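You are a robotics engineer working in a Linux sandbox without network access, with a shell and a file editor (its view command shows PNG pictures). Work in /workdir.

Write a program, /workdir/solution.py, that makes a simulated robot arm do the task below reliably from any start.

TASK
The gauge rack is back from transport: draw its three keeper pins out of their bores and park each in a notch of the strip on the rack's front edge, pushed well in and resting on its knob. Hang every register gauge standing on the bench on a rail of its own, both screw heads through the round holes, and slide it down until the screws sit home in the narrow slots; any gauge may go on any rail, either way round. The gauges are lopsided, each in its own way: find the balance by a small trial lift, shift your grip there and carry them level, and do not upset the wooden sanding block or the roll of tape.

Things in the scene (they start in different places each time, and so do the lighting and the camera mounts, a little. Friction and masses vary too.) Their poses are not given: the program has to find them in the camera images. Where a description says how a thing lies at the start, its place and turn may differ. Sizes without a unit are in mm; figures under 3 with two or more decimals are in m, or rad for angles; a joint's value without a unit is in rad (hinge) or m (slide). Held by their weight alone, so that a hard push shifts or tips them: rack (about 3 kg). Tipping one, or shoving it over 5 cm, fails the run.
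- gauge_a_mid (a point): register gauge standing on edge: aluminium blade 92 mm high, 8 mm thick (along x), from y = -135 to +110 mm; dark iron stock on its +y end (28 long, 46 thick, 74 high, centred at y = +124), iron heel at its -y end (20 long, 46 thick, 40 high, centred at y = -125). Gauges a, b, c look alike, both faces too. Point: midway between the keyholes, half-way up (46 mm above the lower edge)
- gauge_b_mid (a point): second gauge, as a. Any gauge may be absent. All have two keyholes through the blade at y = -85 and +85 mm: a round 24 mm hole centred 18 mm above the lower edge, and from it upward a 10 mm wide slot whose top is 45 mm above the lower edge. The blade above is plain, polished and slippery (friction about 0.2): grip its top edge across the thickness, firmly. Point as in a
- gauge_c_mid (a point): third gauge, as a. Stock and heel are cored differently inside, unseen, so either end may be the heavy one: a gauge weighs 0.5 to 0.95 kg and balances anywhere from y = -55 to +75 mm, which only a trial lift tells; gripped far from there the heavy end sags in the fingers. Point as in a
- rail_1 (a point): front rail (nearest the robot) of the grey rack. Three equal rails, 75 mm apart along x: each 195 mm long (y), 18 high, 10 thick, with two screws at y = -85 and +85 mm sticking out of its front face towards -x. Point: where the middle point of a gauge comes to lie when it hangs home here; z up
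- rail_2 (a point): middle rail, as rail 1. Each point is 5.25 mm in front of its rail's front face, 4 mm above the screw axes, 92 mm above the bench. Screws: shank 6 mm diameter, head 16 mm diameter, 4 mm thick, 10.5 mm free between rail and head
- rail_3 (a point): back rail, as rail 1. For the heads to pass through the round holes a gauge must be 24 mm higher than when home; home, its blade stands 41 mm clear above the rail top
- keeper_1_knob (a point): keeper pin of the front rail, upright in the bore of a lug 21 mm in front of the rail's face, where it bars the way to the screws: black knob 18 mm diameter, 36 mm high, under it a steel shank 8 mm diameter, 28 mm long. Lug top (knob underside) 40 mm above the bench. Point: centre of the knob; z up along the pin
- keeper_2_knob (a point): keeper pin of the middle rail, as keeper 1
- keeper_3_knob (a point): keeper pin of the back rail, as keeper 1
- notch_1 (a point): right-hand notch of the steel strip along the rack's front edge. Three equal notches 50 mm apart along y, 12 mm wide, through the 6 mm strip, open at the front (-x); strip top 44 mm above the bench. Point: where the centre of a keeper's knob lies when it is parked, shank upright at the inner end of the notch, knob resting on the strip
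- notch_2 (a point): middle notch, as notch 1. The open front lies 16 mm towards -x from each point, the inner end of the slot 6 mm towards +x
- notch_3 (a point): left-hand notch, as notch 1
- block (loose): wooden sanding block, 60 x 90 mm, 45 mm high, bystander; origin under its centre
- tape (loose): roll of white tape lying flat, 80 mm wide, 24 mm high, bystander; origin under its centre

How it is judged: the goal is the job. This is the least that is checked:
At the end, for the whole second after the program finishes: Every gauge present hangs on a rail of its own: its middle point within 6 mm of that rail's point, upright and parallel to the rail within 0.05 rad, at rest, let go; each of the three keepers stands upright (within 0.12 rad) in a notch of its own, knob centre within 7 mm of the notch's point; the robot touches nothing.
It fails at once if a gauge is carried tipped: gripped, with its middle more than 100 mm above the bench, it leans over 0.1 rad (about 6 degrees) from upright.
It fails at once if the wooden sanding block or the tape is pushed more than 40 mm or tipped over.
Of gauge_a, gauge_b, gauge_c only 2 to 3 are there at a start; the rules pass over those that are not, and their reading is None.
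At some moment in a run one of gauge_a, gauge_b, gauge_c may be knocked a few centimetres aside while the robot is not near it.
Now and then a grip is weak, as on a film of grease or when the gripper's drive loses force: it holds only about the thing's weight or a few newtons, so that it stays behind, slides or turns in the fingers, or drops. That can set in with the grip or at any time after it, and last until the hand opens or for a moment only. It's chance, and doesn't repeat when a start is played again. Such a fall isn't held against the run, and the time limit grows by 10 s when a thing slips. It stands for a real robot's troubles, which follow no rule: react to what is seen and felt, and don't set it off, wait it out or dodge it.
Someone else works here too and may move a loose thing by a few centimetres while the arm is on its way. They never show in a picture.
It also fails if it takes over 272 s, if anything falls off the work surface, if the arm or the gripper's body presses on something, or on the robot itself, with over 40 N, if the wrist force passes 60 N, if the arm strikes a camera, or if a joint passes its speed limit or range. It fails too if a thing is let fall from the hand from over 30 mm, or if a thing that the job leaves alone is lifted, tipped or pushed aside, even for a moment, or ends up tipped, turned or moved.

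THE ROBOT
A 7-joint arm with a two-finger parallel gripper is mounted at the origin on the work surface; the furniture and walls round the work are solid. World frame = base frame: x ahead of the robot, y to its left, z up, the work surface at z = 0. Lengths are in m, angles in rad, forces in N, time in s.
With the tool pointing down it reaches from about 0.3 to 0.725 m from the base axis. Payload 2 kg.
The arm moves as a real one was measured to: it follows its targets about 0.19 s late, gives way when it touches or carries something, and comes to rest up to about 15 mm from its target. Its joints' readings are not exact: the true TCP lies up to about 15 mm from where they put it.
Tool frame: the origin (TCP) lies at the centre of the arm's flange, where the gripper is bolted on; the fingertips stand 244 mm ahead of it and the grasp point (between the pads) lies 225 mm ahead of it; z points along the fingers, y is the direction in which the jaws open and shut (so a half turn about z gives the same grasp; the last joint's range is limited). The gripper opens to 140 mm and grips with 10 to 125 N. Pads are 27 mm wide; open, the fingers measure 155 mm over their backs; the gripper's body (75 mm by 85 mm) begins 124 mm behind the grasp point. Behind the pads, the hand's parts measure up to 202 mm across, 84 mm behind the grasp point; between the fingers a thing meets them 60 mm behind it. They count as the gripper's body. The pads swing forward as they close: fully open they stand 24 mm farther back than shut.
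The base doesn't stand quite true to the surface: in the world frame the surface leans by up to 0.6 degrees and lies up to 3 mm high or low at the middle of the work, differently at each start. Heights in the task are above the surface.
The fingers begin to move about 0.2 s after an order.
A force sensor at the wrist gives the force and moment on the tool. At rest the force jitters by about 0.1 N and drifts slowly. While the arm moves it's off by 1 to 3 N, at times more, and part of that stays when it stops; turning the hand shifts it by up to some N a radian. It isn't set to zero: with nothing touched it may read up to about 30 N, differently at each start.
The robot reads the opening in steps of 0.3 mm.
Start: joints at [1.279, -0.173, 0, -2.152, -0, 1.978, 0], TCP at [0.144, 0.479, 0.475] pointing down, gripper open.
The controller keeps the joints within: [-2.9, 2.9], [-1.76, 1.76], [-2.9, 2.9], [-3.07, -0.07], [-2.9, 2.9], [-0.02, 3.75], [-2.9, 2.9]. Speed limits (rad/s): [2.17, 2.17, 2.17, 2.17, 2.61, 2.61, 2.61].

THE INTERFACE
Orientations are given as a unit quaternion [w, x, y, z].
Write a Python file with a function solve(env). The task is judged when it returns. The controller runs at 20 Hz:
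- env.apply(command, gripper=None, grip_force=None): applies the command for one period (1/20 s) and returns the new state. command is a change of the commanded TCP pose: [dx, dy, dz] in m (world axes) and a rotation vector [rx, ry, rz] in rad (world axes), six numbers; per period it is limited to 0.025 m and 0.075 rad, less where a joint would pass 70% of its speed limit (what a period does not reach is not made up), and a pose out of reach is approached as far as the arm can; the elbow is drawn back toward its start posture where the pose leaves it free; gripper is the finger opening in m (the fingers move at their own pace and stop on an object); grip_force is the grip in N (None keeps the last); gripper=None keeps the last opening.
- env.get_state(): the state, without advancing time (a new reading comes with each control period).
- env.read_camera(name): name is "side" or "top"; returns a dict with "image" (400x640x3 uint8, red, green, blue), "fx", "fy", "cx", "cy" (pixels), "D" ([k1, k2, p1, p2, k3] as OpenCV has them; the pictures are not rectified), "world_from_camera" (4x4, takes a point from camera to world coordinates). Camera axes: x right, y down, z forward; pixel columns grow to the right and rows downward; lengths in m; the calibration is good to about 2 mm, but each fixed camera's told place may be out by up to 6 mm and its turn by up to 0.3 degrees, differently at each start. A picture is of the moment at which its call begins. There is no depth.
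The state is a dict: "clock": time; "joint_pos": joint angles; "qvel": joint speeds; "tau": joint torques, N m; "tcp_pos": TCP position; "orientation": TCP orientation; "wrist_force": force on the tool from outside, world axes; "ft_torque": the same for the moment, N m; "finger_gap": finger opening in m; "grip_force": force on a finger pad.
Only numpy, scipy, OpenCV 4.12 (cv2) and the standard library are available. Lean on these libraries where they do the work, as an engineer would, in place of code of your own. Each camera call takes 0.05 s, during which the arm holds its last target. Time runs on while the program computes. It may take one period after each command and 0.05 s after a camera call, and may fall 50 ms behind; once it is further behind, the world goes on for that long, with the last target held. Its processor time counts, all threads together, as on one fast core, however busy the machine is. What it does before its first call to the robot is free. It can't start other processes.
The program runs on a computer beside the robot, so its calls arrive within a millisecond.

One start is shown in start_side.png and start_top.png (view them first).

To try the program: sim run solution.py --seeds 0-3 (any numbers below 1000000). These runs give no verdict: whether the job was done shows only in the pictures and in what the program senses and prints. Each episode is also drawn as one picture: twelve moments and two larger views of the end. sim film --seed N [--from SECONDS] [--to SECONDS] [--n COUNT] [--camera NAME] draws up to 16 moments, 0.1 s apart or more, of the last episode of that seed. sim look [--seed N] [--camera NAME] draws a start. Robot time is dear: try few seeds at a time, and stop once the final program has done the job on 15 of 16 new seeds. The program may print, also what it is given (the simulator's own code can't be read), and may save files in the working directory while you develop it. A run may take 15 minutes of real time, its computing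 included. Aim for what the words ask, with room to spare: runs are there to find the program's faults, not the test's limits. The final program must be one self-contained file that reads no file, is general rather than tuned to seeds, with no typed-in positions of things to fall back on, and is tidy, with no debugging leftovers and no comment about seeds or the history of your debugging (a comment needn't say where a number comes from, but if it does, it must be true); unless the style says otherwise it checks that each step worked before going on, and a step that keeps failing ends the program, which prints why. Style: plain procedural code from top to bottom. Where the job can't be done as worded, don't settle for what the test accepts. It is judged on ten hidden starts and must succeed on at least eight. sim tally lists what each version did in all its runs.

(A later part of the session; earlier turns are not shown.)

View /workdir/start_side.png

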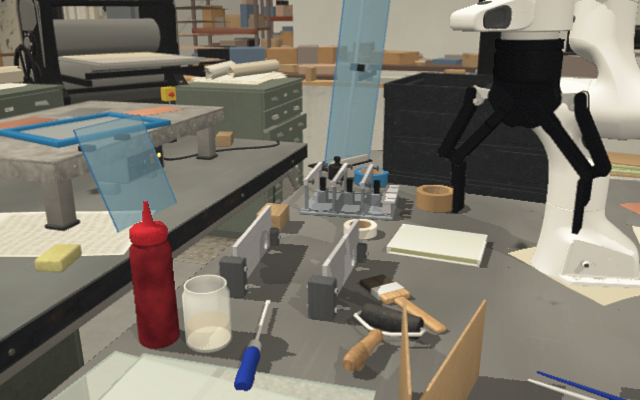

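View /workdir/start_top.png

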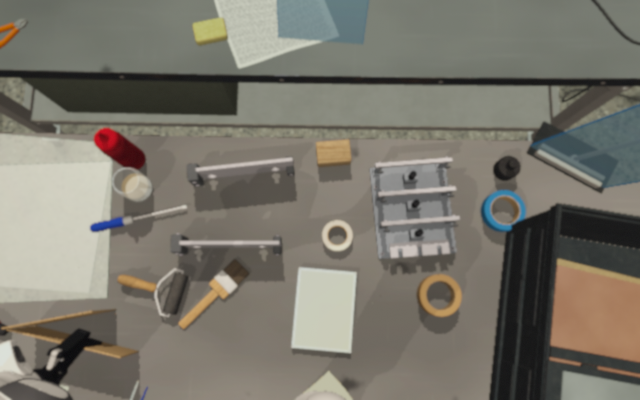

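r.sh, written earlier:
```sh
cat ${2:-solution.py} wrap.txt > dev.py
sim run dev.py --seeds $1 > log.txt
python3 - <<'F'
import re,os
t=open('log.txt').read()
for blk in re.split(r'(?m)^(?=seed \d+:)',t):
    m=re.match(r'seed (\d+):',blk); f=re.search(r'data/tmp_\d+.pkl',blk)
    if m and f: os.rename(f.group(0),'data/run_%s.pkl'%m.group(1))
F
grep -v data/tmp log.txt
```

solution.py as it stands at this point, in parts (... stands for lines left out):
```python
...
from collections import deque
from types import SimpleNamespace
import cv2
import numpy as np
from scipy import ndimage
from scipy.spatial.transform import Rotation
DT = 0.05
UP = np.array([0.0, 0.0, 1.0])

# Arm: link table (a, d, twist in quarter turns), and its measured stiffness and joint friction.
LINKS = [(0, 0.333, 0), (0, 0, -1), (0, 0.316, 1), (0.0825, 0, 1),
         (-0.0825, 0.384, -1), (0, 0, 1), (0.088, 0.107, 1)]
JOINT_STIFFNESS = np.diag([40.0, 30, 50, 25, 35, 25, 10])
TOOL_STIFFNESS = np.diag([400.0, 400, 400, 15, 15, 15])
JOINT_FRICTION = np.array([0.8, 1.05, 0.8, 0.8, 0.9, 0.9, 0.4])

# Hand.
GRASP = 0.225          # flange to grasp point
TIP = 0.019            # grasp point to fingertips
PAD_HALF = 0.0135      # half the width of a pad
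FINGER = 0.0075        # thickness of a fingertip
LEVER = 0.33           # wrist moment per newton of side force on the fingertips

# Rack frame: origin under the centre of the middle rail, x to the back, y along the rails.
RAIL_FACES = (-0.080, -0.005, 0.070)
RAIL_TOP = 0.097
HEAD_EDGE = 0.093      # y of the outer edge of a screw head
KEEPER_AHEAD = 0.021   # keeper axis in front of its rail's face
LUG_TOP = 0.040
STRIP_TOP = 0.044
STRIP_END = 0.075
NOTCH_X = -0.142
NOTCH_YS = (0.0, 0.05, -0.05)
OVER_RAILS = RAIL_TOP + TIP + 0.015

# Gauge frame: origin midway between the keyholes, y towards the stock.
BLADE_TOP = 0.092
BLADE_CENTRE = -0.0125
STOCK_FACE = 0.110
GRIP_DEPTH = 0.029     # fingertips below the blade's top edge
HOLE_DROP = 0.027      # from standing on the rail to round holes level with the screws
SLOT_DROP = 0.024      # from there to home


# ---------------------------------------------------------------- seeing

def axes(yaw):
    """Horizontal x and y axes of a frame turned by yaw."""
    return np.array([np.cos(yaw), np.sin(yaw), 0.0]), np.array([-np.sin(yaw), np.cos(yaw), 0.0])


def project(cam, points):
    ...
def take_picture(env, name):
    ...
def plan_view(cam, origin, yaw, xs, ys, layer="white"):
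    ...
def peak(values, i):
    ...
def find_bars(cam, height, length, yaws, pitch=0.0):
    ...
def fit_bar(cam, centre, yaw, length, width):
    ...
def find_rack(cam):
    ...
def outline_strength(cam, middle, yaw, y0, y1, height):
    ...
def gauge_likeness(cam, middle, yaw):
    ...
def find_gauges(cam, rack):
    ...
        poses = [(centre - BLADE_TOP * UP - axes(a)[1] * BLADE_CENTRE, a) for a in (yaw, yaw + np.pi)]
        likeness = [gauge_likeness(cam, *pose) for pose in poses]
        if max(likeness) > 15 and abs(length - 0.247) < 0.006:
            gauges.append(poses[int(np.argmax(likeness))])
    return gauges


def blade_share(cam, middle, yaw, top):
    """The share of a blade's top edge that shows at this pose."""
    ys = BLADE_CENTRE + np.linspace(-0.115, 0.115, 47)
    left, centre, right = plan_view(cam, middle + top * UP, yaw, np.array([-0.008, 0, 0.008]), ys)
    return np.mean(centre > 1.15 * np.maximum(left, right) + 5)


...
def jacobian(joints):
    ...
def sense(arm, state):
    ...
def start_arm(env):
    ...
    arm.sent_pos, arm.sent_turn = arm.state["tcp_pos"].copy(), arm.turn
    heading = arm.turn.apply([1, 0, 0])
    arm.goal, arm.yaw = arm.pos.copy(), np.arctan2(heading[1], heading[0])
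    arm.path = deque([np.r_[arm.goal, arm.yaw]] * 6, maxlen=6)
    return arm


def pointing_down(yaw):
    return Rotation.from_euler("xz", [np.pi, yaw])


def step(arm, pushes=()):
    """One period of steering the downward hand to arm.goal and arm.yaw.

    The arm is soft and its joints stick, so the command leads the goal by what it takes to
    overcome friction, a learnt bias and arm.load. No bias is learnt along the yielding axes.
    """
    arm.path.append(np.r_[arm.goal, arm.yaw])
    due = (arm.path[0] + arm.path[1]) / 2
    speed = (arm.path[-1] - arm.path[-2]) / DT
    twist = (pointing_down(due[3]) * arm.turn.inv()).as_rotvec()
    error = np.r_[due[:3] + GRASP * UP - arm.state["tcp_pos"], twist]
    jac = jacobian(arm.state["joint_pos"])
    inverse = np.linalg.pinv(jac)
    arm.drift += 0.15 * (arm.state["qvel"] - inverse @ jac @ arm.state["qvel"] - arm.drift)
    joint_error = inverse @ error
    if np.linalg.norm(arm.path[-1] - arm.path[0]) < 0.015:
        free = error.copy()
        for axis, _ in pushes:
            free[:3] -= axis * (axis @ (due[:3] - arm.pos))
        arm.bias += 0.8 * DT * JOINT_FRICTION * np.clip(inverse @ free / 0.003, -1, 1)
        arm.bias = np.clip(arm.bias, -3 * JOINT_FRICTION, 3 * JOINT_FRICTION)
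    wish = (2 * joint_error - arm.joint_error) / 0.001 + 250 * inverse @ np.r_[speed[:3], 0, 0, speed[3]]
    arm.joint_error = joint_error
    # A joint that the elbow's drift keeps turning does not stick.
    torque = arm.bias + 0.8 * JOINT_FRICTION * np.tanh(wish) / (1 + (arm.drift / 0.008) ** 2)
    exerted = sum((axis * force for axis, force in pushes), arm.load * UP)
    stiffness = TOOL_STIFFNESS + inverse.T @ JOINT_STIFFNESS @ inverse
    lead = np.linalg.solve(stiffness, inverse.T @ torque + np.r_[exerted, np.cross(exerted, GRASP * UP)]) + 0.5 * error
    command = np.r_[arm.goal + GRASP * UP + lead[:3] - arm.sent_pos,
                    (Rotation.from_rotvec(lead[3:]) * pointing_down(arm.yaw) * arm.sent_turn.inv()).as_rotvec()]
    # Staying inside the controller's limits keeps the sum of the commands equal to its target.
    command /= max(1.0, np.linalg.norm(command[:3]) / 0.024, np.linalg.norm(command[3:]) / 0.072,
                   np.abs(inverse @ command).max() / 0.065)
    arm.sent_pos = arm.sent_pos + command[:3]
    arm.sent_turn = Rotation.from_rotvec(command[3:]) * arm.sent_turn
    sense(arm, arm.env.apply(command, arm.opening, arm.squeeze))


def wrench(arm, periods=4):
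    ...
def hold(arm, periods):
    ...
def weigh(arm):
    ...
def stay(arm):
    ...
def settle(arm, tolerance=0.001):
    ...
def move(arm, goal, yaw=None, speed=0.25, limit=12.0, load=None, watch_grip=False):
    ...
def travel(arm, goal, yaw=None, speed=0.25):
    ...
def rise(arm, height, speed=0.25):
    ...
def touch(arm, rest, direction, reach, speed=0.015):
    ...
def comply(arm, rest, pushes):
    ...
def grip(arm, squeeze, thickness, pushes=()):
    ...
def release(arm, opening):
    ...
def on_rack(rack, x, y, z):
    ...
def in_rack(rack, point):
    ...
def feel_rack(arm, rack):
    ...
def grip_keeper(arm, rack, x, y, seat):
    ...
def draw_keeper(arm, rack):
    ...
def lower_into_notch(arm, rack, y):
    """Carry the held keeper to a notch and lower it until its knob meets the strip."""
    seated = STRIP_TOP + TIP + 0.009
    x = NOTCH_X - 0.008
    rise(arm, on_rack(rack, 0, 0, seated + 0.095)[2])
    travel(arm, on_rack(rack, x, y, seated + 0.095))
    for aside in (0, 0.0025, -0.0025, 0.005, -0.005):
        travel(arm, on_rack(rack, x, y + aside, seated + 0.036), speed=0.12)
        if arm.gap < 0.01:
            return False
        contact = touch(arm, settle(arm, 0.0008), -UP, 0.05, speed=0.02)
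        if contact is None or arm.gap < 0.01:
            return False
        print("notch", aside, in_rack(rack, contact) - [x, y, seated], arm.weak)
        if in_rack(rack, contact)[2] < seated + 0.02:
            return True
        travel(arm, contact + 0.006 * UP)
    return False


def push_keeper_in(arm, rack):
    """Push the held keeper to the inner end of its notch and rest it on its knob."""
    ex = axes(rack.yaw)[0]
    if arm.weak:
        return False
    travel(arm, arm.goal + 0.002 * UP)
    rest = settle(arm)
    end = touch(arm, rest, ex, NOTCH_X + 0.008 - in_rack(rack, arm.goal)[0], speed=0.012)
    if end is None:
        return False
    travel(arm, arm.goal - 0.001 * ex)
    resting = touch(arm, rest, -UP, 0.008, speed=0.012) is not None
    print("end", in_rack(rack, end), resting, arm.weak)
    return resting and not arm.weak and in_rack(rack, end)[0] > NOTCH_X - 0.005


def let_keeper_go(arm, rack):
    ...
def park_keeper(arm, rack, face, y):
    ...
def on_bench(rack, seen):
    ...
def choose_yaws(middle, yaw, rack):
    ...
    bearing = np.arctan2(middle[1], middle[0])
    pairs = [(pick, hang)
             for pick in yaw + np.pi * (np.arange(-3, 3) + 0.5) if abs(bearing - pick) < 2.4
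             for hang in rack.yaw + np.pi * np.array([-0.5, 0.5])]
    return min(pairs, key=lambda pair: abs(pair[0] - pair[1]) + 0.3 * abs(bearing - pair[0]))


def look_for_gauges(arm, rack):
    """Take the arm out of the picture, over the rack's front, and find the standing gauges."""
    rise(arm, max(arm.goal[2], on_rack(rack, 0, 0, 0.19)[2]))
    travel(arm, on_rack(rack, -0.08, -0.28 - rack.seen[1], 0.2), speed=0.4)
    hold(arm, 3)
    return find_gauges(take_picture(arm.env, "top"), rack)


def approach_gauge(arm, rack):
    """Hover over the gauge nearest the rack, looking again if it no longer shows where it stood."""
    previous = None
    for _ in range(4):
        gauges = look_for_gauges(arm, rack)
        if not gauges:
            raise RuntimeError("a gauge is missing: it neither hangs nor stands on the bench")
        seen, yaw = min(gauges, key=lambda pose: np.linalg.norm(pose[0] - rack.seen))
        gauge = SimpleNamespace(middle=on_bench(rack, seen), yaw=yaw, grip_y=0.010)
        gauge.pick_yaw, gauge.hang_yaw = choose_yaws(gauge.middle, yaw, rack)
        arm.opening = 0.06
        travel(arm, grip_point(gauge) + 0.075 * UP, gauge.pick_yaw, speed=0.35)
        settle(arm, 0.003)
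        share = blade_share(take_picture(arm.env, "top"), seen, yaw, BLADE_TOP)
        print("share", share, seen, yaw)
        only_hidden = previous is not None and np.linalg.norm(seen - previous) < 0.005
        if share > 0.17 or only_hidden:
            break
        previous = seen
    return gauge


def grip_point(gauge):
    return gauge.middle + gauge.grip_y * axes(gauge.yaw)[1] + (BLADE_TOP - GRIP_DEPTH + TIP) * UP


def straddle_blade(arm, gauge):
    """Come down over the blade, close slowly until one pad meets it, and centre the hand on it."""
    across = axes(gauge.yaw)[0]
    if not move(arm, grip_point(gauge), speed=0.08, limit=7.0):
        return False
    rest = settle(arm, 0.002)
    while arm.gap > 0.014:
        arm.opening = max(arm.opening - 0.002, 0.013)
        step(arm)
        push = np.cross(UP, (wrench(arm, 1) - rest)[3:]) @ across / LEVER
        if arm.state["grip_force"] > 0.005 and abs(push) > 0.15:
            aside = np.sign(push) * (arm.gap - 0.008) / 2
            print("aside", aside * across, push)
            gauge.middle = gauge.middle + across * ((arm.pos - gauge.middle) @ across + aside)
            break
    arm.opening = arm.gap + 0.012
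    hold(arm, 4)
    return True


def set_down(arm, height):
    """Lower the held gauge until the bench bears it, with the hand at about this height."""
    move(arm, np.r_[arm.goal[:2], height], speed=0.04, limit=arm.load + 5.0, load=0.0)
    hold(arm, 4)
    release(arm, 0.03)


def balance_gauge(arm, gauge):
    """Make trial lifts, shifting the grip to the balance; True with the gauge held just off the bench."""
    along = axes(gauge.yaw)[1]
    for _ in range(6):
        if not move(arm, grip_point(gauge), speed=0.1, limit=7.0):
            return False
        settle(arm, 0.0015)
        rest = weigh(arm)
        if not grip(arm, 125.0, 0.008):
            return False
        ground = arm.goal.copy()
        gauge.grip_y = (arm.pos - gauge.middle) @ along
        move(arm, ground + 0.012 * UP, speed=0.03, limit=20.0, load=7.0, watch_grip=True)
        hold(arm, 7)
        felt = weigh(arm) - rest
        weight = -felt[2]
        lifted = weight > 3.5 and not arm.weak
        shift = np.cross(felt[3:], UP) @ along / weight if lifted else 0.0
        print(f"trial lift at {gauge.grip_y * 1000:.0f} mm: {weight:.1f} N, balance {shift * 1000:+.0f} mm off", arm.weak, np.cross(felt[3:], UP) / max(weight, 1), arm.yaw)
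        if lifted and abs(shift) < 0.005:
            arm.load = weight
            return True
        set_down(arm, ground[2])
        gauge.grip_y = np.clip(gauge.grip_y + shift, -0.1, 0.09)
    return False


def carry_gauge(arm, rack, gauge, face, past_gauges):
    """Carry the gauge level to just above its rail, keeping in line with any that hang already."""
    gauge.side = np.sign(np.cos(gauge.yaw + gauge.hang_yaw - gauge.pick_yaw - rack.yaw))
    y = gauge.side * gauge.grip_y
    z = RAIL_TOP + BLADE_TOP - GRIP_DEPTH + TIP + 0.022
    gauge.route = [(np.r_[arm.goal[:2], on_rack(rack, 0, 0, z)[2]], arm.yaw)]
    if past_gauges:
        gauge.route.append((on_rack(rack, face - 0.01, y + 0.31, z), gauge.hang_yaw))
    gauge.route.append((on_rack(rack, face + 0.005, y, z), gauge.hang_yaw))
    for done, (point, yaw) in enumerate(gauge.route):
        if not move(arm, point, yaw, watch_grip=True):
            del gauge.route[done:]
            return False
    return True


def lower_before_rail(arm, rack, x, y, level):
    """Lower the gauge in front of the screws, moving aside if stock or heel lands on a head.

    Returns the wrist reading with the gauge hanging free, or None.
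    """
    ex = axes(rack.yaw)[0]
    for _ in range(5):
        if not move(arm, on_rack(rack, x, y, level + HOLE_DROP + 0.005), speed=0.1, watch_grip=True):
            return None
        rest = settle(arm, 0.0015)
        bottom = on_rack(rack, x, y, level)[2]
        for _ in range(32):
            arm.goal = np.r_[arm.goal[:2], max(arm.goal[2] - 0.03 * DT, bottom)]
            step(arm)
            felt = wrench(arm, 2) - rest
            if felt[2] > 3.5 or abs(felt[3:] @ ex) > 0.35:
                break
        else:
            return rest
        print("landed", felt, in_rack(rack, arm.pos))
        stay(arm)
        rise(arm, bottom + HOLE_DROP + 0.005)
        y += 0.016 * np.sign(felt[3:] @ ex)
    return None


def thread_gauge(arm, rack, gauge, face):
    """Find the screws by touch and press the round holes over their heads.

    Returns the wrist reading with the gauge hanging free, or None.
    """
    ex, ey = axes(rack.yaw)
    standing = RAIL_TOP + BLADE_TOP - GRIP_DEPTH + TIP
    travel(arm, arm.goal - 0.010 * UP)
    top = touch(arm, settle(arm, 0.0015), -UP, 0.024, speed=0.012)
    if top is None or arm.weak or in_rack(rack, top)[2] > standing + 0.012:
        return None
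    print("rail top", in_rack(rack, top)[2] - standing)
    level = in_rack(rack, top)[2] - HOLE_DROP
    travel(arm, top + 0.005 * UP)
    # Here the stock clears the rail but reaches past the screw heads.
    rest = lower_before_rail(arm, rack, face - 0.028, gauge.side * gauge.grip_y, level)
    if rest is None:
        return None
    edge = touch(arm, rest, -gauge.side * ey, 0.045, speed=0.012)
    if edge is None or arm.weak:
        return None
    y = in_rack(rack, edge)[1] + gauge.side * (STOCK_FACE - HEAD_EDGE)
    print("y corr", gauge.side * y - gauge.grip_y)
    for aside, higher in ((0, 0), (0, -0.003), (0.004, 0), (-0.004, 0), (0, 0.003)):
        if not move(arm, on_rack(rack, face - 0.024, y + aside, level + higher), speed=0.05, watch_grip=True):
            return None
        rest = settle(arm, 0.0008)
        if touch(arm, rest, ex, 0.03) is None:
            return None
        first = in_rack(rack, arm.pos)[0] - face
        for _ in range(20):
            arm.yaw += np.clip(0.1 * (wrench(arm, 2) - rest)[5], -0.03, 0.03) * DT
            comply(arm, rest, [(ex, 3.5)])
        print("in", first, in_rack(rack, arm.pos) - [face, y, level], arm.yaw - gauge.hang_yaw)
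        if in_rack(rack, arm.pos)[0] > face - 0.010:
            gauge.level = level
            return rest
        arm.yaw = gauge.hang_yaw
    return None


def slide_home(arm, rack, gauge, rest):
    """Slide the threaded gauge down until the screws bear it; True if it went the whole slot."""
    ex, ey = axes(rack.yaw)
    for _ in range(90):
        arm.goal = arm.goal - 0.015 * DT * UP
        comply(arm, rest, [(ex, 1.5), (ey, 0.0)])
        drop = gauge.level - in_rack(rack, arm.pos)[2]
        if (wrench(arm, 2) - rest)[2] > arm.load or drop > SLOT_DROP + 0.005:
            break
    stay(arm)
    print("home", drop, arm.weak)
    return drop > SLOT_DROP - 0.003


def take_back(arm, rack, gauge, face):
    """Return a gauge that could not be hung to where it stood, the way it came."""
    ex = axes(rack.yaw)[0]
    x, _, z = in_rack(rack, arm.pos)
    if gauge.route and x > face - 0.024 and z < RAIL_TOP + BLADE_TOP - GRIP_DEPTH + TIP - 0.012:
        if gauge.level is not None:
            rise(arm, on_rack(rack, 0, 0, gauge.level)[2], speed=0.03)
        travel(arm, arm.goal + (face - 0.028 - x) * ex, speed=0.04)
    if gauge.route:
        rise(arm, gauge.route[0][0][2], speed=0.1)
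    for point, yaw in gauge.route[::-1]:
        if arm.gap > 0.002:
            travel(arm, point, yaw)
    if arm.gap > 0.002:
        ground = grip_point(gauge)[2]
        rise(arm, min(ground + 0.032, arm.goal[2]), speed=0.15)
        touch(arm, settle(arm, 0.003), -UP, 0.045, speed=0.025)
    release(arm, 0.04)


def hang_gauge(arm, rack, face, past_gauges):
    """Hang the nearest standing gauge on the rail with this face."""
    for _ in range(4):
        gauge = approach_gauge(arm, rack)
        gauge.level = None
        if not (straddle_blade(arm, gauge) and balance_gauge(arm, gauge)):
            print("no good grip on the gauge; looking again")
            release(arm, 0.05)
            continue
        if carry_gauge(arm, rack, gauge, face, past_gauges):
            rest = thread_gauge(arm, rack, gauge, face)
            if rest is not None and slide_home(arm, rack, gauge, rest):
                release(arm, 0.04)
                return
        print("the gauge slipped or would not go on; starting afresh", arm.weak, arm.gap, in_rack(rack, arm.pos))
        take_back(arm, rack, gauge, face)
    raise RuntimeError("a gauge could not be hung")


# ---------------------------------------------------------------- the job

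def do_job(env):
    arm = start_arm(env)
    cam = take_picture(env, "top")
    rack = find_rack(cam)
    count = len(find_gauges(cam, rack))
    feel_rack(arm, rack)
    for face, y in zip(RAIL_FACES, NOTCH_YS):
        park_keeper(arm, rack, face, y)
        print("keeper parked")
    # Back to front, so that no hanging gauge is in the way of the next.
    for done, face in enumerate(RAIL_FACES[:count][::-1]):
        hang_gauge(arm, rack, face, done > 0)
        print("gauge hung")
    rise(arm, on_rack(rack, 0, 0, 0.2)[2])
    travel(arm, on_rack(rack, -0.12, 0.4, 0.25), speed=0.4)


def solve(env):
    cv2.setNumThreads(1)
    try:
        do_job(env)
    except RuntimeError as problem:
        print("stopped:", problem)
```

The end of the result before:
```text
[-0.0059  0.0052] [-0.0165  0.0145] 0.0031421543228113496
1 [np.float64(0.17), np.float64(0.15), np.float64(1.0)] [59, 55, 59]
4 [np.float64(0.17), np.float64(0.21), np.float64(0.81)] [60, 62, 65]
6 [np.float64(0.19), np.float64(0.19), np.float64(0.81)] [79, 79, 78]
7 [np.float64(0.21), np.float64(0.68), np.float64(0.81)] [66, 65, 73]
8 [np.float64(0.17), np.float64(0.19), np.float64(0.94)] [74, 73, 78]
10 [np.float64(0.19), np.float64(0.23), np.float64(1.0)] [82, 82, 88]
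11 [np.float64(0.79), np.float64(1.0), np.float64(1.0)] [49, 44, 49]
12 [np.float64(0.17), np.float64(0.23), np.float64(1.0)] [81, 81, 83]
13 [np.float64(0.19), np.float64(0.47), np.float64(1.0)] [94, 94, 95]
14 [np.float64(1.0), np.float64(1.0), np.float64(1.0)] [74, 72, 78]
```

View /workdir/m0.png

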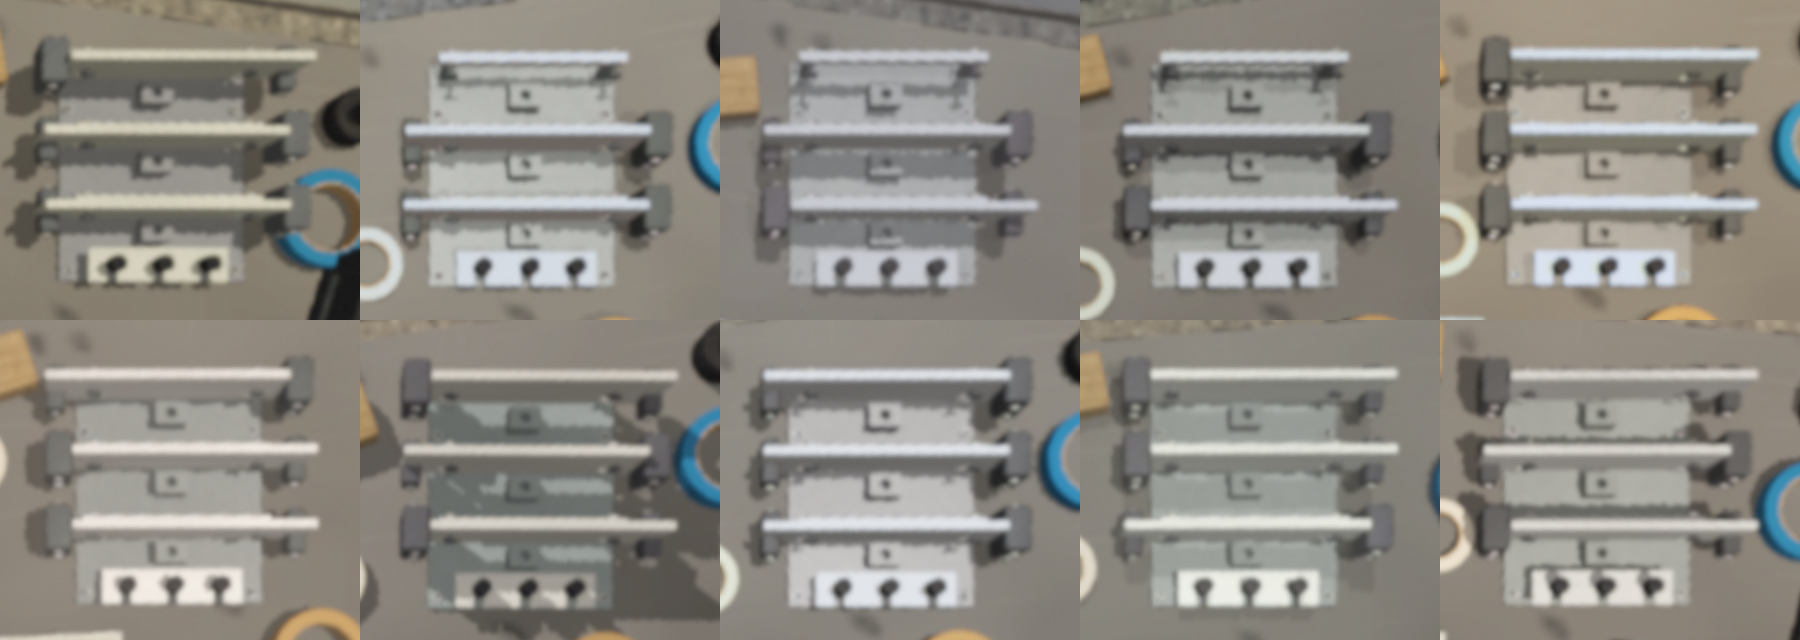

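```bash
cd /workdir; python3 - <<'E'
s=open('solution.py').read()
def rep(a,b):
    global s
    assert s.count(a)==1,(s.count(a),a)
    s=s.replace(a,b)
def between(a,b,new):
    global s
    i=s.index(a); j=s.index(b,i) if b else len(s); s=s[:i]+new+s[j:]
rep("JOINT_FRICTION = np.array([0.8, 1.05, 0.8, 0.8, 0.9, 0.9, 0.4])\n",
"""JOINT_FRICTION = np.array([0.8, 1.05, 0.8, 0.8, 0.9, 0.9, 0.4])
# Turn of the hand (rad; about the outward and the leftward axis) that makes it truly plumb.
PLUMB = np.array([-0.013, -0.016, 0.0])
""")
rep("SLOT_DROP = 0.024      # from there to home\n","""SLOT_DROP = 0.024      # from there to home
HOLD = BLADE_TOP - GRIP_DEPTH + TIP  # grasp point above the lower edge of a held gauge
SHIFT_OPENING = 0.024  # finger opening while the grip is shifted along the blade
""")
between("def blade_share","# -------",'''def blade_share(cam, middle, yaw, top, y0=-0.128, y1=0.103):
    """The share of a blade's top edge, between y0 and y1, that shows at this pose."""
    left, centre, right = plan_view(cam, middle + top * UP, yaw, np.array([-0.008, 0, 0.008]), np.linspace(y0, y1, 47))
    return np.mean(centre > 1.15 * np.maximum(left, right) + 5)


''')
between("def pointing_down","def step",'''def pointing_down(point, yaw):
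    """The orientation to ask for so that the hand, at this point, points straight down."""
    bearing = Rotation.from_euler("z", np.arctan2(point[1], point[0]))
    return Rotation.from_rotvec(bearing.apply(PLUMB)) * Rotation.from_euler("xz", [np.pi, yaw])


''')
rep('''    twist = (pointing_down(due[3]) * arm.turn.inv()).as_rotvec()
    error = np.r_[due[:3] + GRASP * UP - arm.state["tcp_pos"], twist]
''','''    due_turn, goal_turn = pointing_down(due, due[3]), pointing_down(arm.goal, arm.yaw)
    error = np.r_[due[:3] - due_turn.apply(GRASP * UP) - arm.state["tcp_pos"],
                  (due_turn * arm.turn.inv()).as_rotvec()]
''')
rep("arm.goal + GRASP * UP + lead[:3]","arm.goal - goal_turn.apply(GRASP * UP) + lead[:3]")
rep("* pointing_down(arm.yaw) *","* goal_turn *")
rep("overcome friction, a learnt bias and arm.load. No bias is learnt along the yielding axes.",
    "overcome friction, a learnt bias, arm.load and the pushes, given as (axis, force).")
rep('''        print("notch", aside, in_rack(rack, contact) - [x, y, seated], arm.weak)\n''','''        print("notch", aside, in_rack(rack, contact) - [x, y, seated], arm.weak)  #DBG\n''')
rep('''resting, arm.weak)\n''','''resting, arm.weak)  #DBG\n''')
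between("def look_for_gauges",None,'''def look_for_gauges(arm, rack):
    """Take the arm aside, over the right of the rack's front, and find the standing gauges."""
    rise(arm, max(arm.goal[2], on_rack(rack, 0, 0, 0.19)[2]))
    travel(arm, on_rack(rack, -0.08, min(-0.28 - rack.seen[1], 0.0), 0.2), speed=0.4)
    hold(arm, 3)
    return find_gauges(take_picture(arm.env, "top"), rack)


def obstacles_near(pose, poses):
    """Outline of the other gauges' blades and stocks, as (x, y) in this gauge's frame."""
    outline = np.array([(x, y) for x in (-0.004, 0.004) for y in np.arange(-0.135, 0.11, 0.005)]
                       + [(x, y) for x in np.linspace(-0.023, 0.023, 9) for y in np.linspace(0.11, 0.138, 6)])
    points = [middle + outline @ np.array(axes(yaw)) for middle, yaw in poses if middle is not pose[0]]
    return (np.reshape(points, (-1, 3)) - pose[0]) @ np.array(axes(pose[1])).T


def nearest_beside(obstacles, y0, y1):
    """Signed x of the nearest obstacle beside the pads as they go from y0 to y1 on the blade."""
    beside = np.abs(obstacles[:, 1] - (y0 + y1) / 2) < abs(y1 - y0) / 2 + PAD_HALF + 0.008
    return min(obstacles[beside, 0], key=abs, default=1.0)


def choose_gauge(poses, rack):
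    """The gauge with room for the fingers that is nearest the rack, and where to grip it first."""
    def merit(pose):
        room = abs(nearest_beside(obstacles_near(pose, poses), -0.055, 0.075))
        return min(room, 0.035), -np.linalg.norm(pose[0] - rack.seen)

    pose = max(poses, key=merit)
    gauge = SimpleNamespace(seen=pose[0], middle=on_bench(rack, pose[0]), yaw=pose[1],
                            obstacles=obstacles_near(pose, poses), route=[], level=None)
    gauge.pick_yaw, gauge.hang_yaw = choose_yaws(gauge.middle, gauge.yaw, rack)
    ys = np.arange(-0.09, 0.085, 0.01)
    rooms = np.minimum([abs(nearest_beside(gauge.obstacles, y, y)) for y in ys], 0.046)
    best = np.argmax(rooms - 0.15 * np.abs(ys - 0.01))
    gauge.grip_y, gauge.opening = ys[best], max(2 * (rooms[best] - 0.016), SHIFT_OPENING)
    return gauge


def grip_point(gauge):
    return gauge.middle + gauge.grip_y * axes(gauge.yaw)[1] + HOLD * UP


def approach_gauge(arm, rack, poses):
    """Hover over one of the gauges, looking again if it no longer shows where it stood."""
    for _ in range(3):
        gauge = choose_gauge(poses, rack)
        arm.opening = gauge.opening
        travel(arm, grip_point(gauge) + 0.075 * UP, gauge.pick_yaw, speed=0.35)
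        settle(arm, 0.003)
        share = blade_share(take_picture(arm.env, "top"), gauge.seen, gauge.yaw, BLADE_TOP)
        print("share", share, gauge.seen, gauge.yaw, gauge.opening)  #DBG
        if share > 0.17:
            break
        poses = look_for_gauges(arm, rack) or poses
        if np.linalg.norm(choose_gauge(poses, rack).seen - gauge.seen) < 0.005:  # only hidden by the arm
            travel(arm, grip_point(gauge) + 0.075 * UP, gauge.pick_yaw, speed=0.35)
            settle(arm, 0.003)
            break
    else:
        raise RuntimeError("the gauges do not stay where they are seen")
    return gauge


def straddle_blade(arm, gauge):
    """Come down over the blade, close slowly until one pad meets it, and centre the hand on it."""
    across = axes(gauge.yaw)[0]
    if not move(arm, grip_point(gauge), speed=0.08, limit=6.0):
        return False
    rest = settle(arm, 0.002)
    for _ in range(40):
        arm.opening = max(arm.opening - 0.002, 0.013)
        step(arm)
        push = np.cross(UP, (wrench(arm, 1) - rest)[3:]) @ across / LEVER
        if arm.state["grip_force"] > 0.005 and abs(push) > 0.15:
            aside = np.sign(push) * (arm.gap - 0.008) / 2
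            print("aside", aside * across, push)  #DBG
            gauge.middle = gauge.middle + across * ((arm.pos - gauge.middle) @ across + aside)
            break
        if arm.gap < 0.014:
            break
    arm.opening = max(arm.gap, SHIFT_OPENING)
    hold(arm, 4)
    return True


def shift_grip(arm, gauge, y, ground):
    """Set the lifted gauge down, with the hand at height ground, and get ready to grip it at y."""
    needed = SHIFT_OPENING / 2 + 0.013
    nearest = nearest_beside(gauge.obstacles, y, y)
    if abs(nearest) < needed and not arm.weak:  # no room for a finger there: stand it a little aside
        across = axes(gauge.yaw)[0]
        start = arm.pos
        move(arm, arm.goal + across * (nearest - np.sign(nearest) * (needed + 0.002)), speed=0.04, limit=4.0)
        settle(arm, 0.0015)
        moved = (arm.pos - start) @ across
        print("made room", moved)  #DBG
        gauge.middle = gauge.middle + moved * across
        gauge.obstacles = gauge.obstacles - [moved, 0]
    move(arm, np.r_[arm.goal[:2], ground], speed=0.04, limit=arm.load + 5.0, load=0.0)
    hold(arm, 4)
    release(arm, SHIFT_OPENING)
    blocked = abs(nearest_beside(gauge.obstacles, gauge.grip_y, y)) < needed
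    gauge.grip_y = y
    if blocked:
        travel(arm, arm.goal + 0.042 * UP, speed=0.1)
        travel(arm, grip_point(gauge) + 0.042 * UP, speed=0.1)
        settle(arm)


def balance_gauge(arm, gauge):
    """Make trial lifts, shifting the grip to the balance; True with the gauge held just off the bench."""
    along = axes(gauge.yaw)[1]
    rest = None
    for _ in range(7):
        if not move(arm, grip_point(gauge), speed=0.1, limit=6.0):
            return False
        settle(arm, 0.0015)
        if rest is None or arm.state["grip_force"] < 0.005:  # no fresh zero while a finger touches
            rest = weigh(arm)
        if not grip(arm, 125.0, 0.008):
            return False
        ground = arm.goal.copy()
        gauge.grip_y = (arm.pos - gauge.middle) @ along
        move(arm, ground + 0.012 * UP, speed=0.03, limit=20.0, load=7.0, watch_grip=True)
        hold(arm, 7)
        felt = weigh(arm) - rest
        weight, shift = -felt[2], 0.0
        if weight > 3.5 and not arm.weak:
            shift = np.cross(felt[3:], UP) @ along / weight
            print(f"trial lift: {weight:.1f} N, balance {shift * 1000:+.0f} mm from the grip")
            print("   across", gauge.grip_y, np.cross(felt[3:], UP) @ axes(gauge.yaw)[0] / weight * axes(gauge.yaw)[0])  #DBG
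            if abs(shift) < 0.005:
                arm.load = weight
                return True
        else:
            print("trial lift: the grip is weak")
        shift_grip(arm, gauge, np.clip(gauge.grip_y + shift, -0.1, 0.09), ground[2])
    return False


def carry_gauge(arm, rack, gauge, face, past_gauges):
    """Carry the gauge level to just above its rail, coming in line with any that hang already."""
    gauge.side = np.sign(np.cos(gauge.yaw + gauge.hang_yaw - gauge.pick_yaw - rack.yaw))
    y, z = gauge.side * gauge.grip_y, RAIL_TOP + HOLD + 0.022
    legs = [(np.r_[arm.goal[:2], on_rack(rack, 0, 0, z)[2]], arm.yaw)]
    if past_gauges:
        legs.append((on_rack(rack, face - 0.01, y + 0.31, z), gauge.hang_yaw))
    legs.append((on_rack(rack, face + 0.005, y, z), gauge.hang_yaw))
    for point, yaw in legs:
        if not move(arm, point, yaw, watch_grip=True) or arm.gap < 0.002:
            return False
        gauge.route.append((point, yaw))
    return True


def lower_before_rail(arm, rack, x, y, level):
    """Lower the gauge in front of the screws, moving aside if stock or heel lands on a head.

    Returns the wrist reading with the gauge hanging free, or None.
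    """
    ex = axes(rack.yaw)[0]
    for _ in range(5):
        if not move(arm, on_rack(rack, x, y, level + HOLE_DROP + 0.005), speed=0.1, watch_grip=True):
            return None
        rest = settle(arm, 0.0015)
        bottom = on_rack(rack, x, y, level)[2]
        for _ in range(32):
            arm.goal = np.r_[arm.goal[:2], max(arm.goal[2] - 0.03 * DT, bottom)]
            step(arm)
            felt = wrench(arm, 2) - rest
            if felt[2] > 3.5 or abs(felt[3:] @ ex) > 0.35:
                break
        else:
            return rest
        print("landed", felt, in_rack(rack, arm.pos))  #DBG
        stay(arm)
        rise(arm, bottom + HOLE_DROP + 0.005)
        y += 0.016 * np.sign(felt[3:] @ ex)
    return None


def thread_gauge(arm, rack, gauge, face):
    """Find the screws by touch and press the round holes over their heads.

    Returns the wrist reading with the gauge hanging free, or None.
    """
    ex, ey = axes(rack.yaw)
    travel(arm, arm.goal - 0.010 * UP)
    top = touch(arm, settle(arm, 0.0015), -UP, 0.024, speed=0.012)
    if top is None or arm.weak or in_rack(rack, top)[2] > RAIL_TOP + HOLD + 0.011:
        return None
    print("rail top", in_rack(rack, top)[2] - RAIL_TOP - HOLD)  #DBG
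    level = in_rack(rack, top)[2] - HOLE_DROP
    travel(arm, top + 0.005 * UP)
    # At this distance the stock clears the rail but reaches past the screw heads.
    rest = lower_before_rail(arm, rack, face - 0.028, gauge.side * gauge.grip_y, level)
    if rest is None:
        return None
    edge = touch(arm, rest, -gauge.side * ey, 0.045, speed=0.012)
    if edge is None or arm.weak:
        return None
    y = in_rack(rack, edge)[1] + gauge.side * (STOCK_FACE - HEAD_EDGE)
    print("y corr", gauge.side * y - gauge.grip_y)  #DBG
    for aside, higher in ((0, 0), (0, -0.003), (0.004, 0), (-0.004, 0), (0, 0.003)):
        if not move(arm, on_rack(rack, face - 0.024, y + aside, level + higher), speed=0.05, watch_grip=True):
            return None
        rest = settle(arm, 0.0008)
        if touch(arm, rest, ex, 0.03) is None:
            return None
        first = in_rack(rack, arm.pos)[0] - face  #DBG
        for _ in range(20):  # press on, turning the hand until the blade lies flat on the rail
            arm.yaw += np.clip(0.1 * (wrench(arm, 2) - rest)[5], -0.03, 0.03) * DT
            comply(arm, rest, [(ex, 3.5)])
        print("in", first, in_rack(rack, arm.pos) - [face, y, level], arm.yaw - gauge.hang_yaw)  #DBG
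        if in_rack(rack, arm.pos)[0] > face - 0.010:
            gauge.level = level
            return rest
        arm.yaw = gauge.hang_yaw
    return None


def slide_down(arm, rack, gauge, rest):
    """Slide the threaded gauge down until the screws bear it; True if it went the whole slot."""
    ex, ey = axes(rack.yaw)
    for _ in range(90):
        arm.goal = arm.goal - 0.015 * DT * UP
        comply(arm, rest, [(ex, 1.5), (ey, 0.0)])
        drop = gauge.level - in_rack(rack, arm.pos)[2]
        if (wrench(arm, 2) - rest)[2] > arm.load or drop > SLOT_DROP + 0.006:
            break
    stay(arm)
    print("home", drop, arm.weak)  #DBG
    return abs(drop - SLOT_DROP - 0.001) < 0.004 and not arm.weak


def feel_blade_top(arm, rack, face, y):
    """How far above home the top edge of a let-go gauge lies on this rail; None if there is none."""
    home = RAIL_TOP + BLADE_TOP - HOLE_DROP - SLOT_DROP + TIP
    rise(arm, on_rack(rack, 0, 0, home + 0.032)[2])
    arm.opening = 0.0
    travel(arm, on_rack(rack, face - 0.004, y, home + 0.032))
    top = touch(arm, settle(arm), -UP, 0.04)
    travel(arm, arm.goal + 0.008 * UP)
    print("blade top", None if top is None else in_rack(rack, top)[2] - home)  #DBG
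    return None if top is None else in_rack(rack, top)[2] - home


def seat_gauge(arm, rack, gauge, face, rest):
    """Slide the threaded gauge home and let go; in doubt, feel how it hangs and slide it again."""
    weight = arm.load
    for _ in range(3):
        home = slide_down(arm, rack, gauge, rest)
        release(arm, 0.04)
        if home:
            return
        y = in_rack(rack, arm.pos)[1]
        excess = feel_blade_top(arm, rack, face, y)
        if excess is None:
            raise RuntimeError("the gauge came off its screws")
        if excess < 0.005:
            return
        print("the gauge is not home; gripping again")
        gauge.level = RAIL_TOP + HOLD - HOLE_DROP
        release(arm, 0.04)
        move(arm, on_rack(rack, face - 0.004, y, gauge.level - SLOT_DROP + excess), speed=0.06, limit=6.0)
        rest = settle(arm) - np.r_[weight * UP, 0, 0, 0]
        if grip(arm, 125.0, 0.008):
            move(arm, arm.goal + 0.003 * UP, speed=0.02, load=weight)
    raise RuntimeError("a gauge does not slide home")


def take_back(arm, rack, gauge, face):
    """Return a gauge that slipped or would not go on to where it stood, the way it came."""
    x, _, z = in_rack(rack, arm.pos)
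    if gauge.route and x > face - 0.026 and z < RAIL_TOP + HOLD - 0.013:  # near the screws
        travel(arm, arm.goal + (face - 0.028 - x) * axes(rack.yaw)[0], speed=0.04)
    if gauge.route:
        extra = 0.015 * UP  # it may hang lower in the fingers by now
        rise(arm, (gauge.route[0][0] + extra)[2], speed=0.1)
        for point, yaw in gauge.route[::-1]:
            if arm.gap > 0.002:
                travel(arm, point + extra, yaw)
    if arm.gap > 0.002:
        ground = grip_point(gauge)[2]
        rise(arm, min(ground + 0.032, arm.goal[2]), speed=0.15)
        touch(arm, settle(arm, 0.003), -UP, arm.goal[2] - ground + 0.008, speed=0.025)
    release(arm, SHIFT_OPENING)


def hang_gauge(arm, rack, poses, face, past_gauges):
    """Hang one of the standing gauges on the rail with this face."""
    standing = len(poses)
    for _ in range(4):
        gauge = approach_gauge(arm, rack, poses)
        if not (straddle_blade(arm, gauge) and balance_gauge(arm, gauge)):
            print("no good grip on the gauge; looking again")
            release(arm, max(arm.opening, SHIFT_OPENING))
        else:
            carried = carry_gauge(arm, rack, gauge, face, past_gauges)
            rest = thread_gauge(arm, rack, gauge, face) if carried else None
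            if rest is not None:
                seat_gauge(arm, rack, gauge, face, rest)
                return
            print("the gauge slipped or would not go on; starting afresh")
            print(arm.weak, arm.gap, in_rack(rack, arm.pos))  #DBG
            take_back(arm, rack, gauge, face)
        poses = look_for_gauges(arm, rack)
        if len(poses) < standing:
            excess = feel_blade_top(arm, rack, face, 0.0) if gauge.route else None
            if excess is not None and abs(excess) < 0.005:  # it dropped home on its screws
                return
            raise RuntimeError("a gauge fell and neither stands on the bench nor hangs on its rail")
    raise RuntimeError("a gauge could not be hung")


# ---------------------------------------------------------------- the job

def check_result(arm, rack, faces):
    """Take the arm away from the rack and see that the gauges hang and the keepers are parked."""
    travel(arm, on_rack(rack, -0.12, 0.4, 0.25), speed=0.4)
    hold(arm, 6)
    cam = take_picture(arm.env, "top")
    top = RAIL_TOP + BLADE_TOP - HOLE_DROP - SLOT_DROP
    for face in faces:  # the heel end of a blade shows beyond the end of its rail
        middle = rack.seen + (face - 0.005) * axes(rack.yaw)[0]
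        if max(blade_share(cam, middle, rack.yaw + turn, top, -0.130, -0.110) for turn in (0, np.pi)) < 0.5:
            raise RuntimeError("a gauge does not show on its rail")
    patch = np.array([-0.003, 0, 0.003])
    for y in NOTCH_YS:
        knob = plan_view(cam, rack.seen + 0.07 * UP, rack.yaw, NOTCH_X + patch, y + patch)
        strip = plan_view(cam, rack.seen + STRIP_TOP * UP, rack.yaw, NOTCH_X + patch, y + 0.018 + patch)
        print("knob", knob.mean() / strip.mean())  #DBG
        if knob.mean() > 0.6 * strip.mean():
            raise RuntimeError("a keeper does not show in its notch")


def do_job(env):
    arm = start_arm(env)
    rack = find_rack(take_picture(env, "top"))
    feel_rack(arm, rack)
    for face, y in zip(RAIL_FACES, NOTCH_YS):
        park_keeper(arm, rack, face, y)
        print("keeper parked")
    poses = look_for_gauges(arm, rack)
    # Back to front, so that no hanging gauge is in the way of the next.
    order = RAIL_FACES[::-1] if len(poses) > 2 else (RAIL_FACES[1], RAIL_FACES[0], RAIL_FACES[2])
    filled = []
    for face in order:
        if poses:
            hang_gauge(arm, rack, poses, face, bool(filled))
            print("gauge hung")
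            filled.append(face)
            poses = look_for_gauges(arm, rack)
    if poses or len(filled) < 2:
        raise RuntimeError(f"{len(filled)} gauges hang and {len(poses)} still stand on the bench")
    check_result(arm, rack, filled)
    print(f"done: three keepers parked, {len(filled)} gauges hung")


def solve(env):
    cv2.setNumThreads(1)
    try:
        do_job(env)
    except RuntimeError as problem:
        print("stopped:", problem)
''')
open('src.py','w').write(s)
E
cat > mk.sh <<'E'
grep -v '#DBG' src.py > solution.py
E
bash mk.sh; bash r.sh 9,12,15,16,17 src.py | grep -v -E "notch 0 .*False|end .*True False|keeper parked|gauge hung|drawn"
```

```text
seed 9: ran (179.6 s, 0.65 s of it while the program computed)
  peaks (forces smoothed over 0.04 s; joint_speed as a share of its limit): {'wrist_N': 16.92, 'joint_speed': 0.41}; upsets: ['gauge_c knocked at 39.2 s', 'gauge_a was moved 22 mm at 96.8 s']
  printed:
    14.3 rack felt [ -4.  -10.2   3.4] mm from where it was seen
    18.2 the keeper did not come along; gripping again
    64.3 share 0.3829787234042553 [0.6149 0.1057 0.    ] -0.3146433064806184 0.06
    70.9 trial lift: 5.4 N, balance -42 mm from the grip
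    70.9    across 0.010243698394614925 [ 0.0059 -0.0019  0.    ]
    75.5 trial lift: 5.6 N, balance -2 mm from the grip
    75.5    across -0.031102726575152107 [ 0.0032 -0.0011  0.    ]
    80.6 rail top 0.0019960764495314115
    86.0 y corr -0.0032861663471426515
    90.3 in -0.003147259857352369 [-0.0035 -0.0002 -0.0017] -0.0055097947790401225
    92.4 home 0.02428207322068085 False
    97.8 share 0.0 [0.4501 0.3111 0.    ] 3.2568237745679425 0.059356077375008295
    103.9 share 0.3404255319148936 [0.431  0.3006 0.    ] 3.2543556158785605 0.06
    109.9 trial lift: the grip is weak
    113.8 trial lift: 7.6 N, balance +48 mm from the grip
    113.8    across 0.009938529777028226 [ 0.004   0.0005 -0.    ]
    118.4 trial lift: 7.9 N, balance -1 mm from the grip
    118.4    across 0.0574130792401516 [ 0.0013  0.0002 -0.    ]
    125.8 rail top 0.002588356654601262
    130.5 y corr 0.00555106527092411
    135.3 in -0.0038550766505648293 [-0.004  -0.0003 -0.0012] -0.003708930576198366
    137.6 home 0.024523780107269716 False
    142.1 share 0.425531914893617 [0.4936 0.1834 0.    ] -0.18595461111602601 0.06
    148.7 trial lift: 7.2 N, balance +11 mm from the grip
    148.7    across 0.0099869433272658 [ 0.0027 -0.0005  0.    ]
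    152.9 trial lift: 7.4 N, balance -1 mm from the grip
    152.9    across 0.021245552514410758 [-0.0009  0.0002 -0.    ]
    158.8 rail top 0.0022262862018210677
    164.3 y corr -0.0046317208779086995
    168.2 in -0.003171377210816645 [-0.0032 -0.0002 -0.0008] -0.0011116994894908583
    170.1 home 0.02095883979194027 False
    174.9 blade top -0.0005103828930072274
    178.1 knob 0.3005993
    178.1 knob 0.29028106
    178.1 knob 0.2827762
    178.1 done: three keepers parked, 3 gauges hung
seed 12: ran (163.02 s, 0.52 s of it while the program computed)
  peaks (forces smoothed over 0.04 s; joint_speed as a share of its limit): {'wrist_N': 16.15, 'joint_speed': 0.42}; upsets: ['gauge_a knocked at 15.1 s']
  printed:
    14.6 rack felt [  3.7 -11.5   3.8] mm from where it was seen
    61.1 share 0.425531914893617 [0.5979 0.2681 0.    ] 3.155545490378245 0.06
    67.7 trial lift: 5.4 N, balance +28 mm from the grip
    67.7    across -0.010501529480532554 [-0. -0.  0.]
    72.4 trial lift: 5.3 N, balance +4 mm from the grip
    72.4    across 0.017177776182750976 [ 0.0002  0.     -0.    ]
    79.5 rail top 0.003097613970841004
    84.7 y corr -0.0009601351602513686
    89.5 in -0.0031770665100945145 [-0.0035  0.0003 -0.0013] 0.00048715552713529675
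    91.5 home 0.02438383758969867 False
    96.5 share 0.3191489361702128 [0.5063 0.2735 0.    ] 3.256264308991156 0.06
    103.1 trial lift: 7.5 N, balance +49 mm from the grip
    103.1    across 0.010276104048205902 [ 0.0026  0.0003 -0.    ]
    107.6 trial lift: 7.8 N, balance -1 mm from the grip
    107.6    across 0.05902404706287022 [-0.0004 -0.      0.    ]
    113.8 rail top 0.0035563393177458907
    118.9 y corr 0.00039215345188192696
    122.9 in -0.003675229734395374 [-0.0038 -0.0002 -0.0013] 0.0031587000114368102
    125.2 home 0.024847600077568782 False
    129.4 share 0.1702127659574468 [0.5565 0.1117 0.    ] 3.1707617411286892 0.06
    135.9 trial lift: 6.2 N, balance -44 mm from the grip
    135.9    across 0.010492330791751126 [-0.0025 -0.0001  0.    ]
    140.5 trial lift: 6.2 N, balance +1 mm from the grip
    140.5    across -0.03347085381321072 [-0.0038 -0.0001  0.    ]
    146.2 rail top 0.001494880750306224
    151.5 y corr 0.0001451471773683613
    155.5 in -0.0029551339968649365 [-0.0029  0.0001 -0.0016] 0.0025990915375497803
    157.6 home 0.024434834975747804 False
    161.5 knob 0.35974953
    161.5 knob 0.34487545
    161.5 knob 0.37045786
    161.5 done: three keepers parked, 3 gauges hung
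seed 15: ran (126.42 s, 0.42 s of it while the program computed)
  peaks (forces smoothed over 0.04 s; joint_speed as a share of its limit): {'wrist_N': 17.77, 'joint_speed': 0.43}; upsets: ['gauge_c knocked at 34.1 s']
  printed:
    15.0 rack felt [  4.6 -11.5  -2.4] mm from where it was seen
    61.1 share 0.425531914893617 [0.6356 0.0828 0.    ] -0.31647212838901556 0.06
    67.7 trial lift: 7.3 N, balance +17 mm from the grip
    67.7    across 0.01051445521415723 [-0.0014  0.0005 -0.    ]
    72.0 trial lift: 7.0 N, balance -3 mm from the grip
    72.0    across 0.028495071059140883 [-0.0019  0.0006 -0.    ]
    77.5 rail top -0.002428178246535309
    82.6 y corr -0.0008522632734557431
    86.5 in -0.002661569001301457 [-0.0027 -0.0001 -0.0016] -0.002288956648060614
    88.7 home 0.024425519697568843 False
    93.3 share 0.3617021276595745 [0.4346 0.2106 0.    ] 3.2504934363429374 0.06
    99.8 trial lift: 6.2 N, balance +30 mm from the grip
    99.8    across 0.010105392913629278 [-0.0018 -0.0002  0.    ]
    104.2 trial lift: 5.9 N, balance +1 mm from the grip
    104.2    across 0.04068485402194661 [ 0.0031  0.0003 -0.    ]
    110.5 rail top -0.0025647618920124488
    115.3 y corr 0.0030239588612246127
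    119.2 in -0.0038843688348929734 [-0.0039  0.0001 -0.0015] 0.0005079649214352333
    121.3 home 0.02461048678384764 False
    125.0 knob 0.50060713
    125.0 knob 0.47535273
    125.0 knob 0.5165162
    125.0 done: three keepers parked, 2 gauges hung
seed 16: ran (170.37 s, 0.52 s of it while the program computed)
  peaks (forces smoothed over 0.04 s; joint_speed as a share of its limit): {'wrist_N': 16.16, 'joint_speed': 0.46}; upsets: ['gauge_a was moved 20 mm at 65.5 s']
  printed:
    15.0 rack felt [ 5.  -1.5  6.2] mm from where it was seen
    20.4 the keeper did not come along; gripping again
    66.5 share 0.3404255319148936 [0.5162 0.1464 0.    ] -0.7413197629836618 0.06
    69.7 aside [ 0.0018 -0.0017  0.    ] 0.4095179721373557
    73.3 trial lift: 6.2 N, balance -13 mm from the grip
    73.3    across 0.009950768349685672 [-0.0013  0.0012 -0.    ]
    77.4 trial lift: 6.1 N, balance +1 mm from the grip
    77.4    across -0.0031782661473314785 [ 0.0007 -0.0006  0.    ]
    83.7 rail top 0.0029494867630275173
    88.9 y corr -0.006086269601016659
    92.8 in -0.002782136709790703 [-0.0031 -0.0001 -0.0014] -0.006112130301987095
    95.1 home 0.024535449965992634 False
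    99.7 share 0.2553191489361702 [0.6485 0.1413 0.    ] 2.893898609806137 0.06
    102.9 aside [ 0.0049 -0.0012 -0.    ] -1.4367601161251673
    106.4 trial lift: 6.7 N, balance -41 mm from the grip
    106.4    across 0.010433072464823534 [-0.0001  0.      0.    ]
    110.9 trial lift: 6.4 N, balance -5 mm from the grip
    110.9    across -0.030307824191794085 [-0.0026  0.0006  0.    ]
    117.7 rail top 0.001870620292908895
    122.6 y corr -0.0007564812396147549
    127.3 in -0.002388434136245338 [-0.0026  0.0001 -0.0011] -0.004400592907193301
    129.5 home 0.02434770081208834 False
    134.3 share 0.46808510638297873 [0.5582 0.2494 0.    ] -0.90537850315876 0.06
    137.6 aside [ 0.0019 -0.0024  0.    ] 0.7247303265027152
    141.0 trial lift: 7.6 N, balance +50 mm from the grip
    141.0    across 0.009817028706017767 [-0.0033  0.0042 -0.    ]
    146.4 trial lift: 8.2 N, balance -3 mm from the grip
    146.4    across 0.06014886474835479 [-0.0003  0.0004 -0.    ]
    152.7 rail top 0.0026068788595960263
    158.8 y corr -0.00533806518686606
    162.8 in -0.0019662123723852287 [-0.0023 -0.0003 -0.001 ] -0.002140848514998517
    165.0 home 0.024389765879851116 False
    168.9 knob 0.3083581
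    168.9 knob 0.31027636
    168.9 knob 0.31990686
    168.9 done: three keepers parked, 3 gauges hung
seed 17: ran (164.11 s, 0.51 s of it while the program computed)
  peaks (forces smoothed over 0.04 s; joint_speed as a share of its limit): {'wrist_N': 21.02, 'joint_speed': 0.44}; upsets: ['gauge_b knocked at 40.1 s']
  printed:
    14.9 rack felt [10.2 -9.3  1.9] mm from where it was seen
    60.6 share 0.2765957446808511 [0.5371 0.0913 0.    ] -0.8989284721947013 0.06
    67.2 trial lift: 6.5 N, balance +19 mm from the grip
    67.2    across 0.010032663122487188 [ 0.0019 -0.0024  0.    ]
    72.1 trial lift: 6.7 N, balance -2 mm from the grip
    72.1    across 0.029132866103244344 [ 0.0026 -0.0032  0.    ]
    77.1 rail top -0.0004045228289874109
    82.1 y corr -0.001071802910022318
    86.0 in -0.0027157418012278695 [-0.0032 -0.0004 -0.0011] -0.00175526634676193
    88.2 home 0.02447527240133454 False
    94.3 share 0.3829787234042553 [0.4353 0.3394 0.    ] 3.2222673769565127 0.06
    100.8 trial lift: 7.3 N, balance +35 mm from the grip
    100.8    across 0.010476341552882035 [ 0.0005  0.     -0.    ]
    105.3 trial lift: 7.3 N, balance +4 mm from the grip
    105.3    across 0.04586035504532567 [-0.0013 -0.0001  0.    ]
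    112.8 rail top -0.0023759734867560695
    118.1 y corr -0.0010170180332541995
    122.5 in -0.0034753289627396577 [-0.0036  0.0002 -0.0018] -0.0012281706016425975
    124.7 home 0.02456476435623209 False
    129.6 share 0.46808510638297873 [0.517  0.2384 0.    ] -0.6391625926051072 0.06
    136.2 trial lift: 6.5 N, balance -45 mm from the grip
    136.2    across 0.00998313646831681 [ 0.0002 -0.0002  0.    ]
    140.7 trial lift: 6.5 N, balance -4 mm from the grip
    140.7    across -0.03487765637566824 [-0.0001  0.0001 -0.    ]
    147.0 rail top -0.002379665762588204
    152.3 y corr -0.0007207227626044449
    156.1 in -0.003418407260293105 [-0.0035 -0.     -0.0012] 0.0008025981824173467
    158.2 home 0.024378827460718205 False
    162.6 knob 0.32328662
    162.6 knob 0.3128982
    162.6 knob 0.32679996
    162.6 done: three keepers parked, 3 gauges hung
5 run
```

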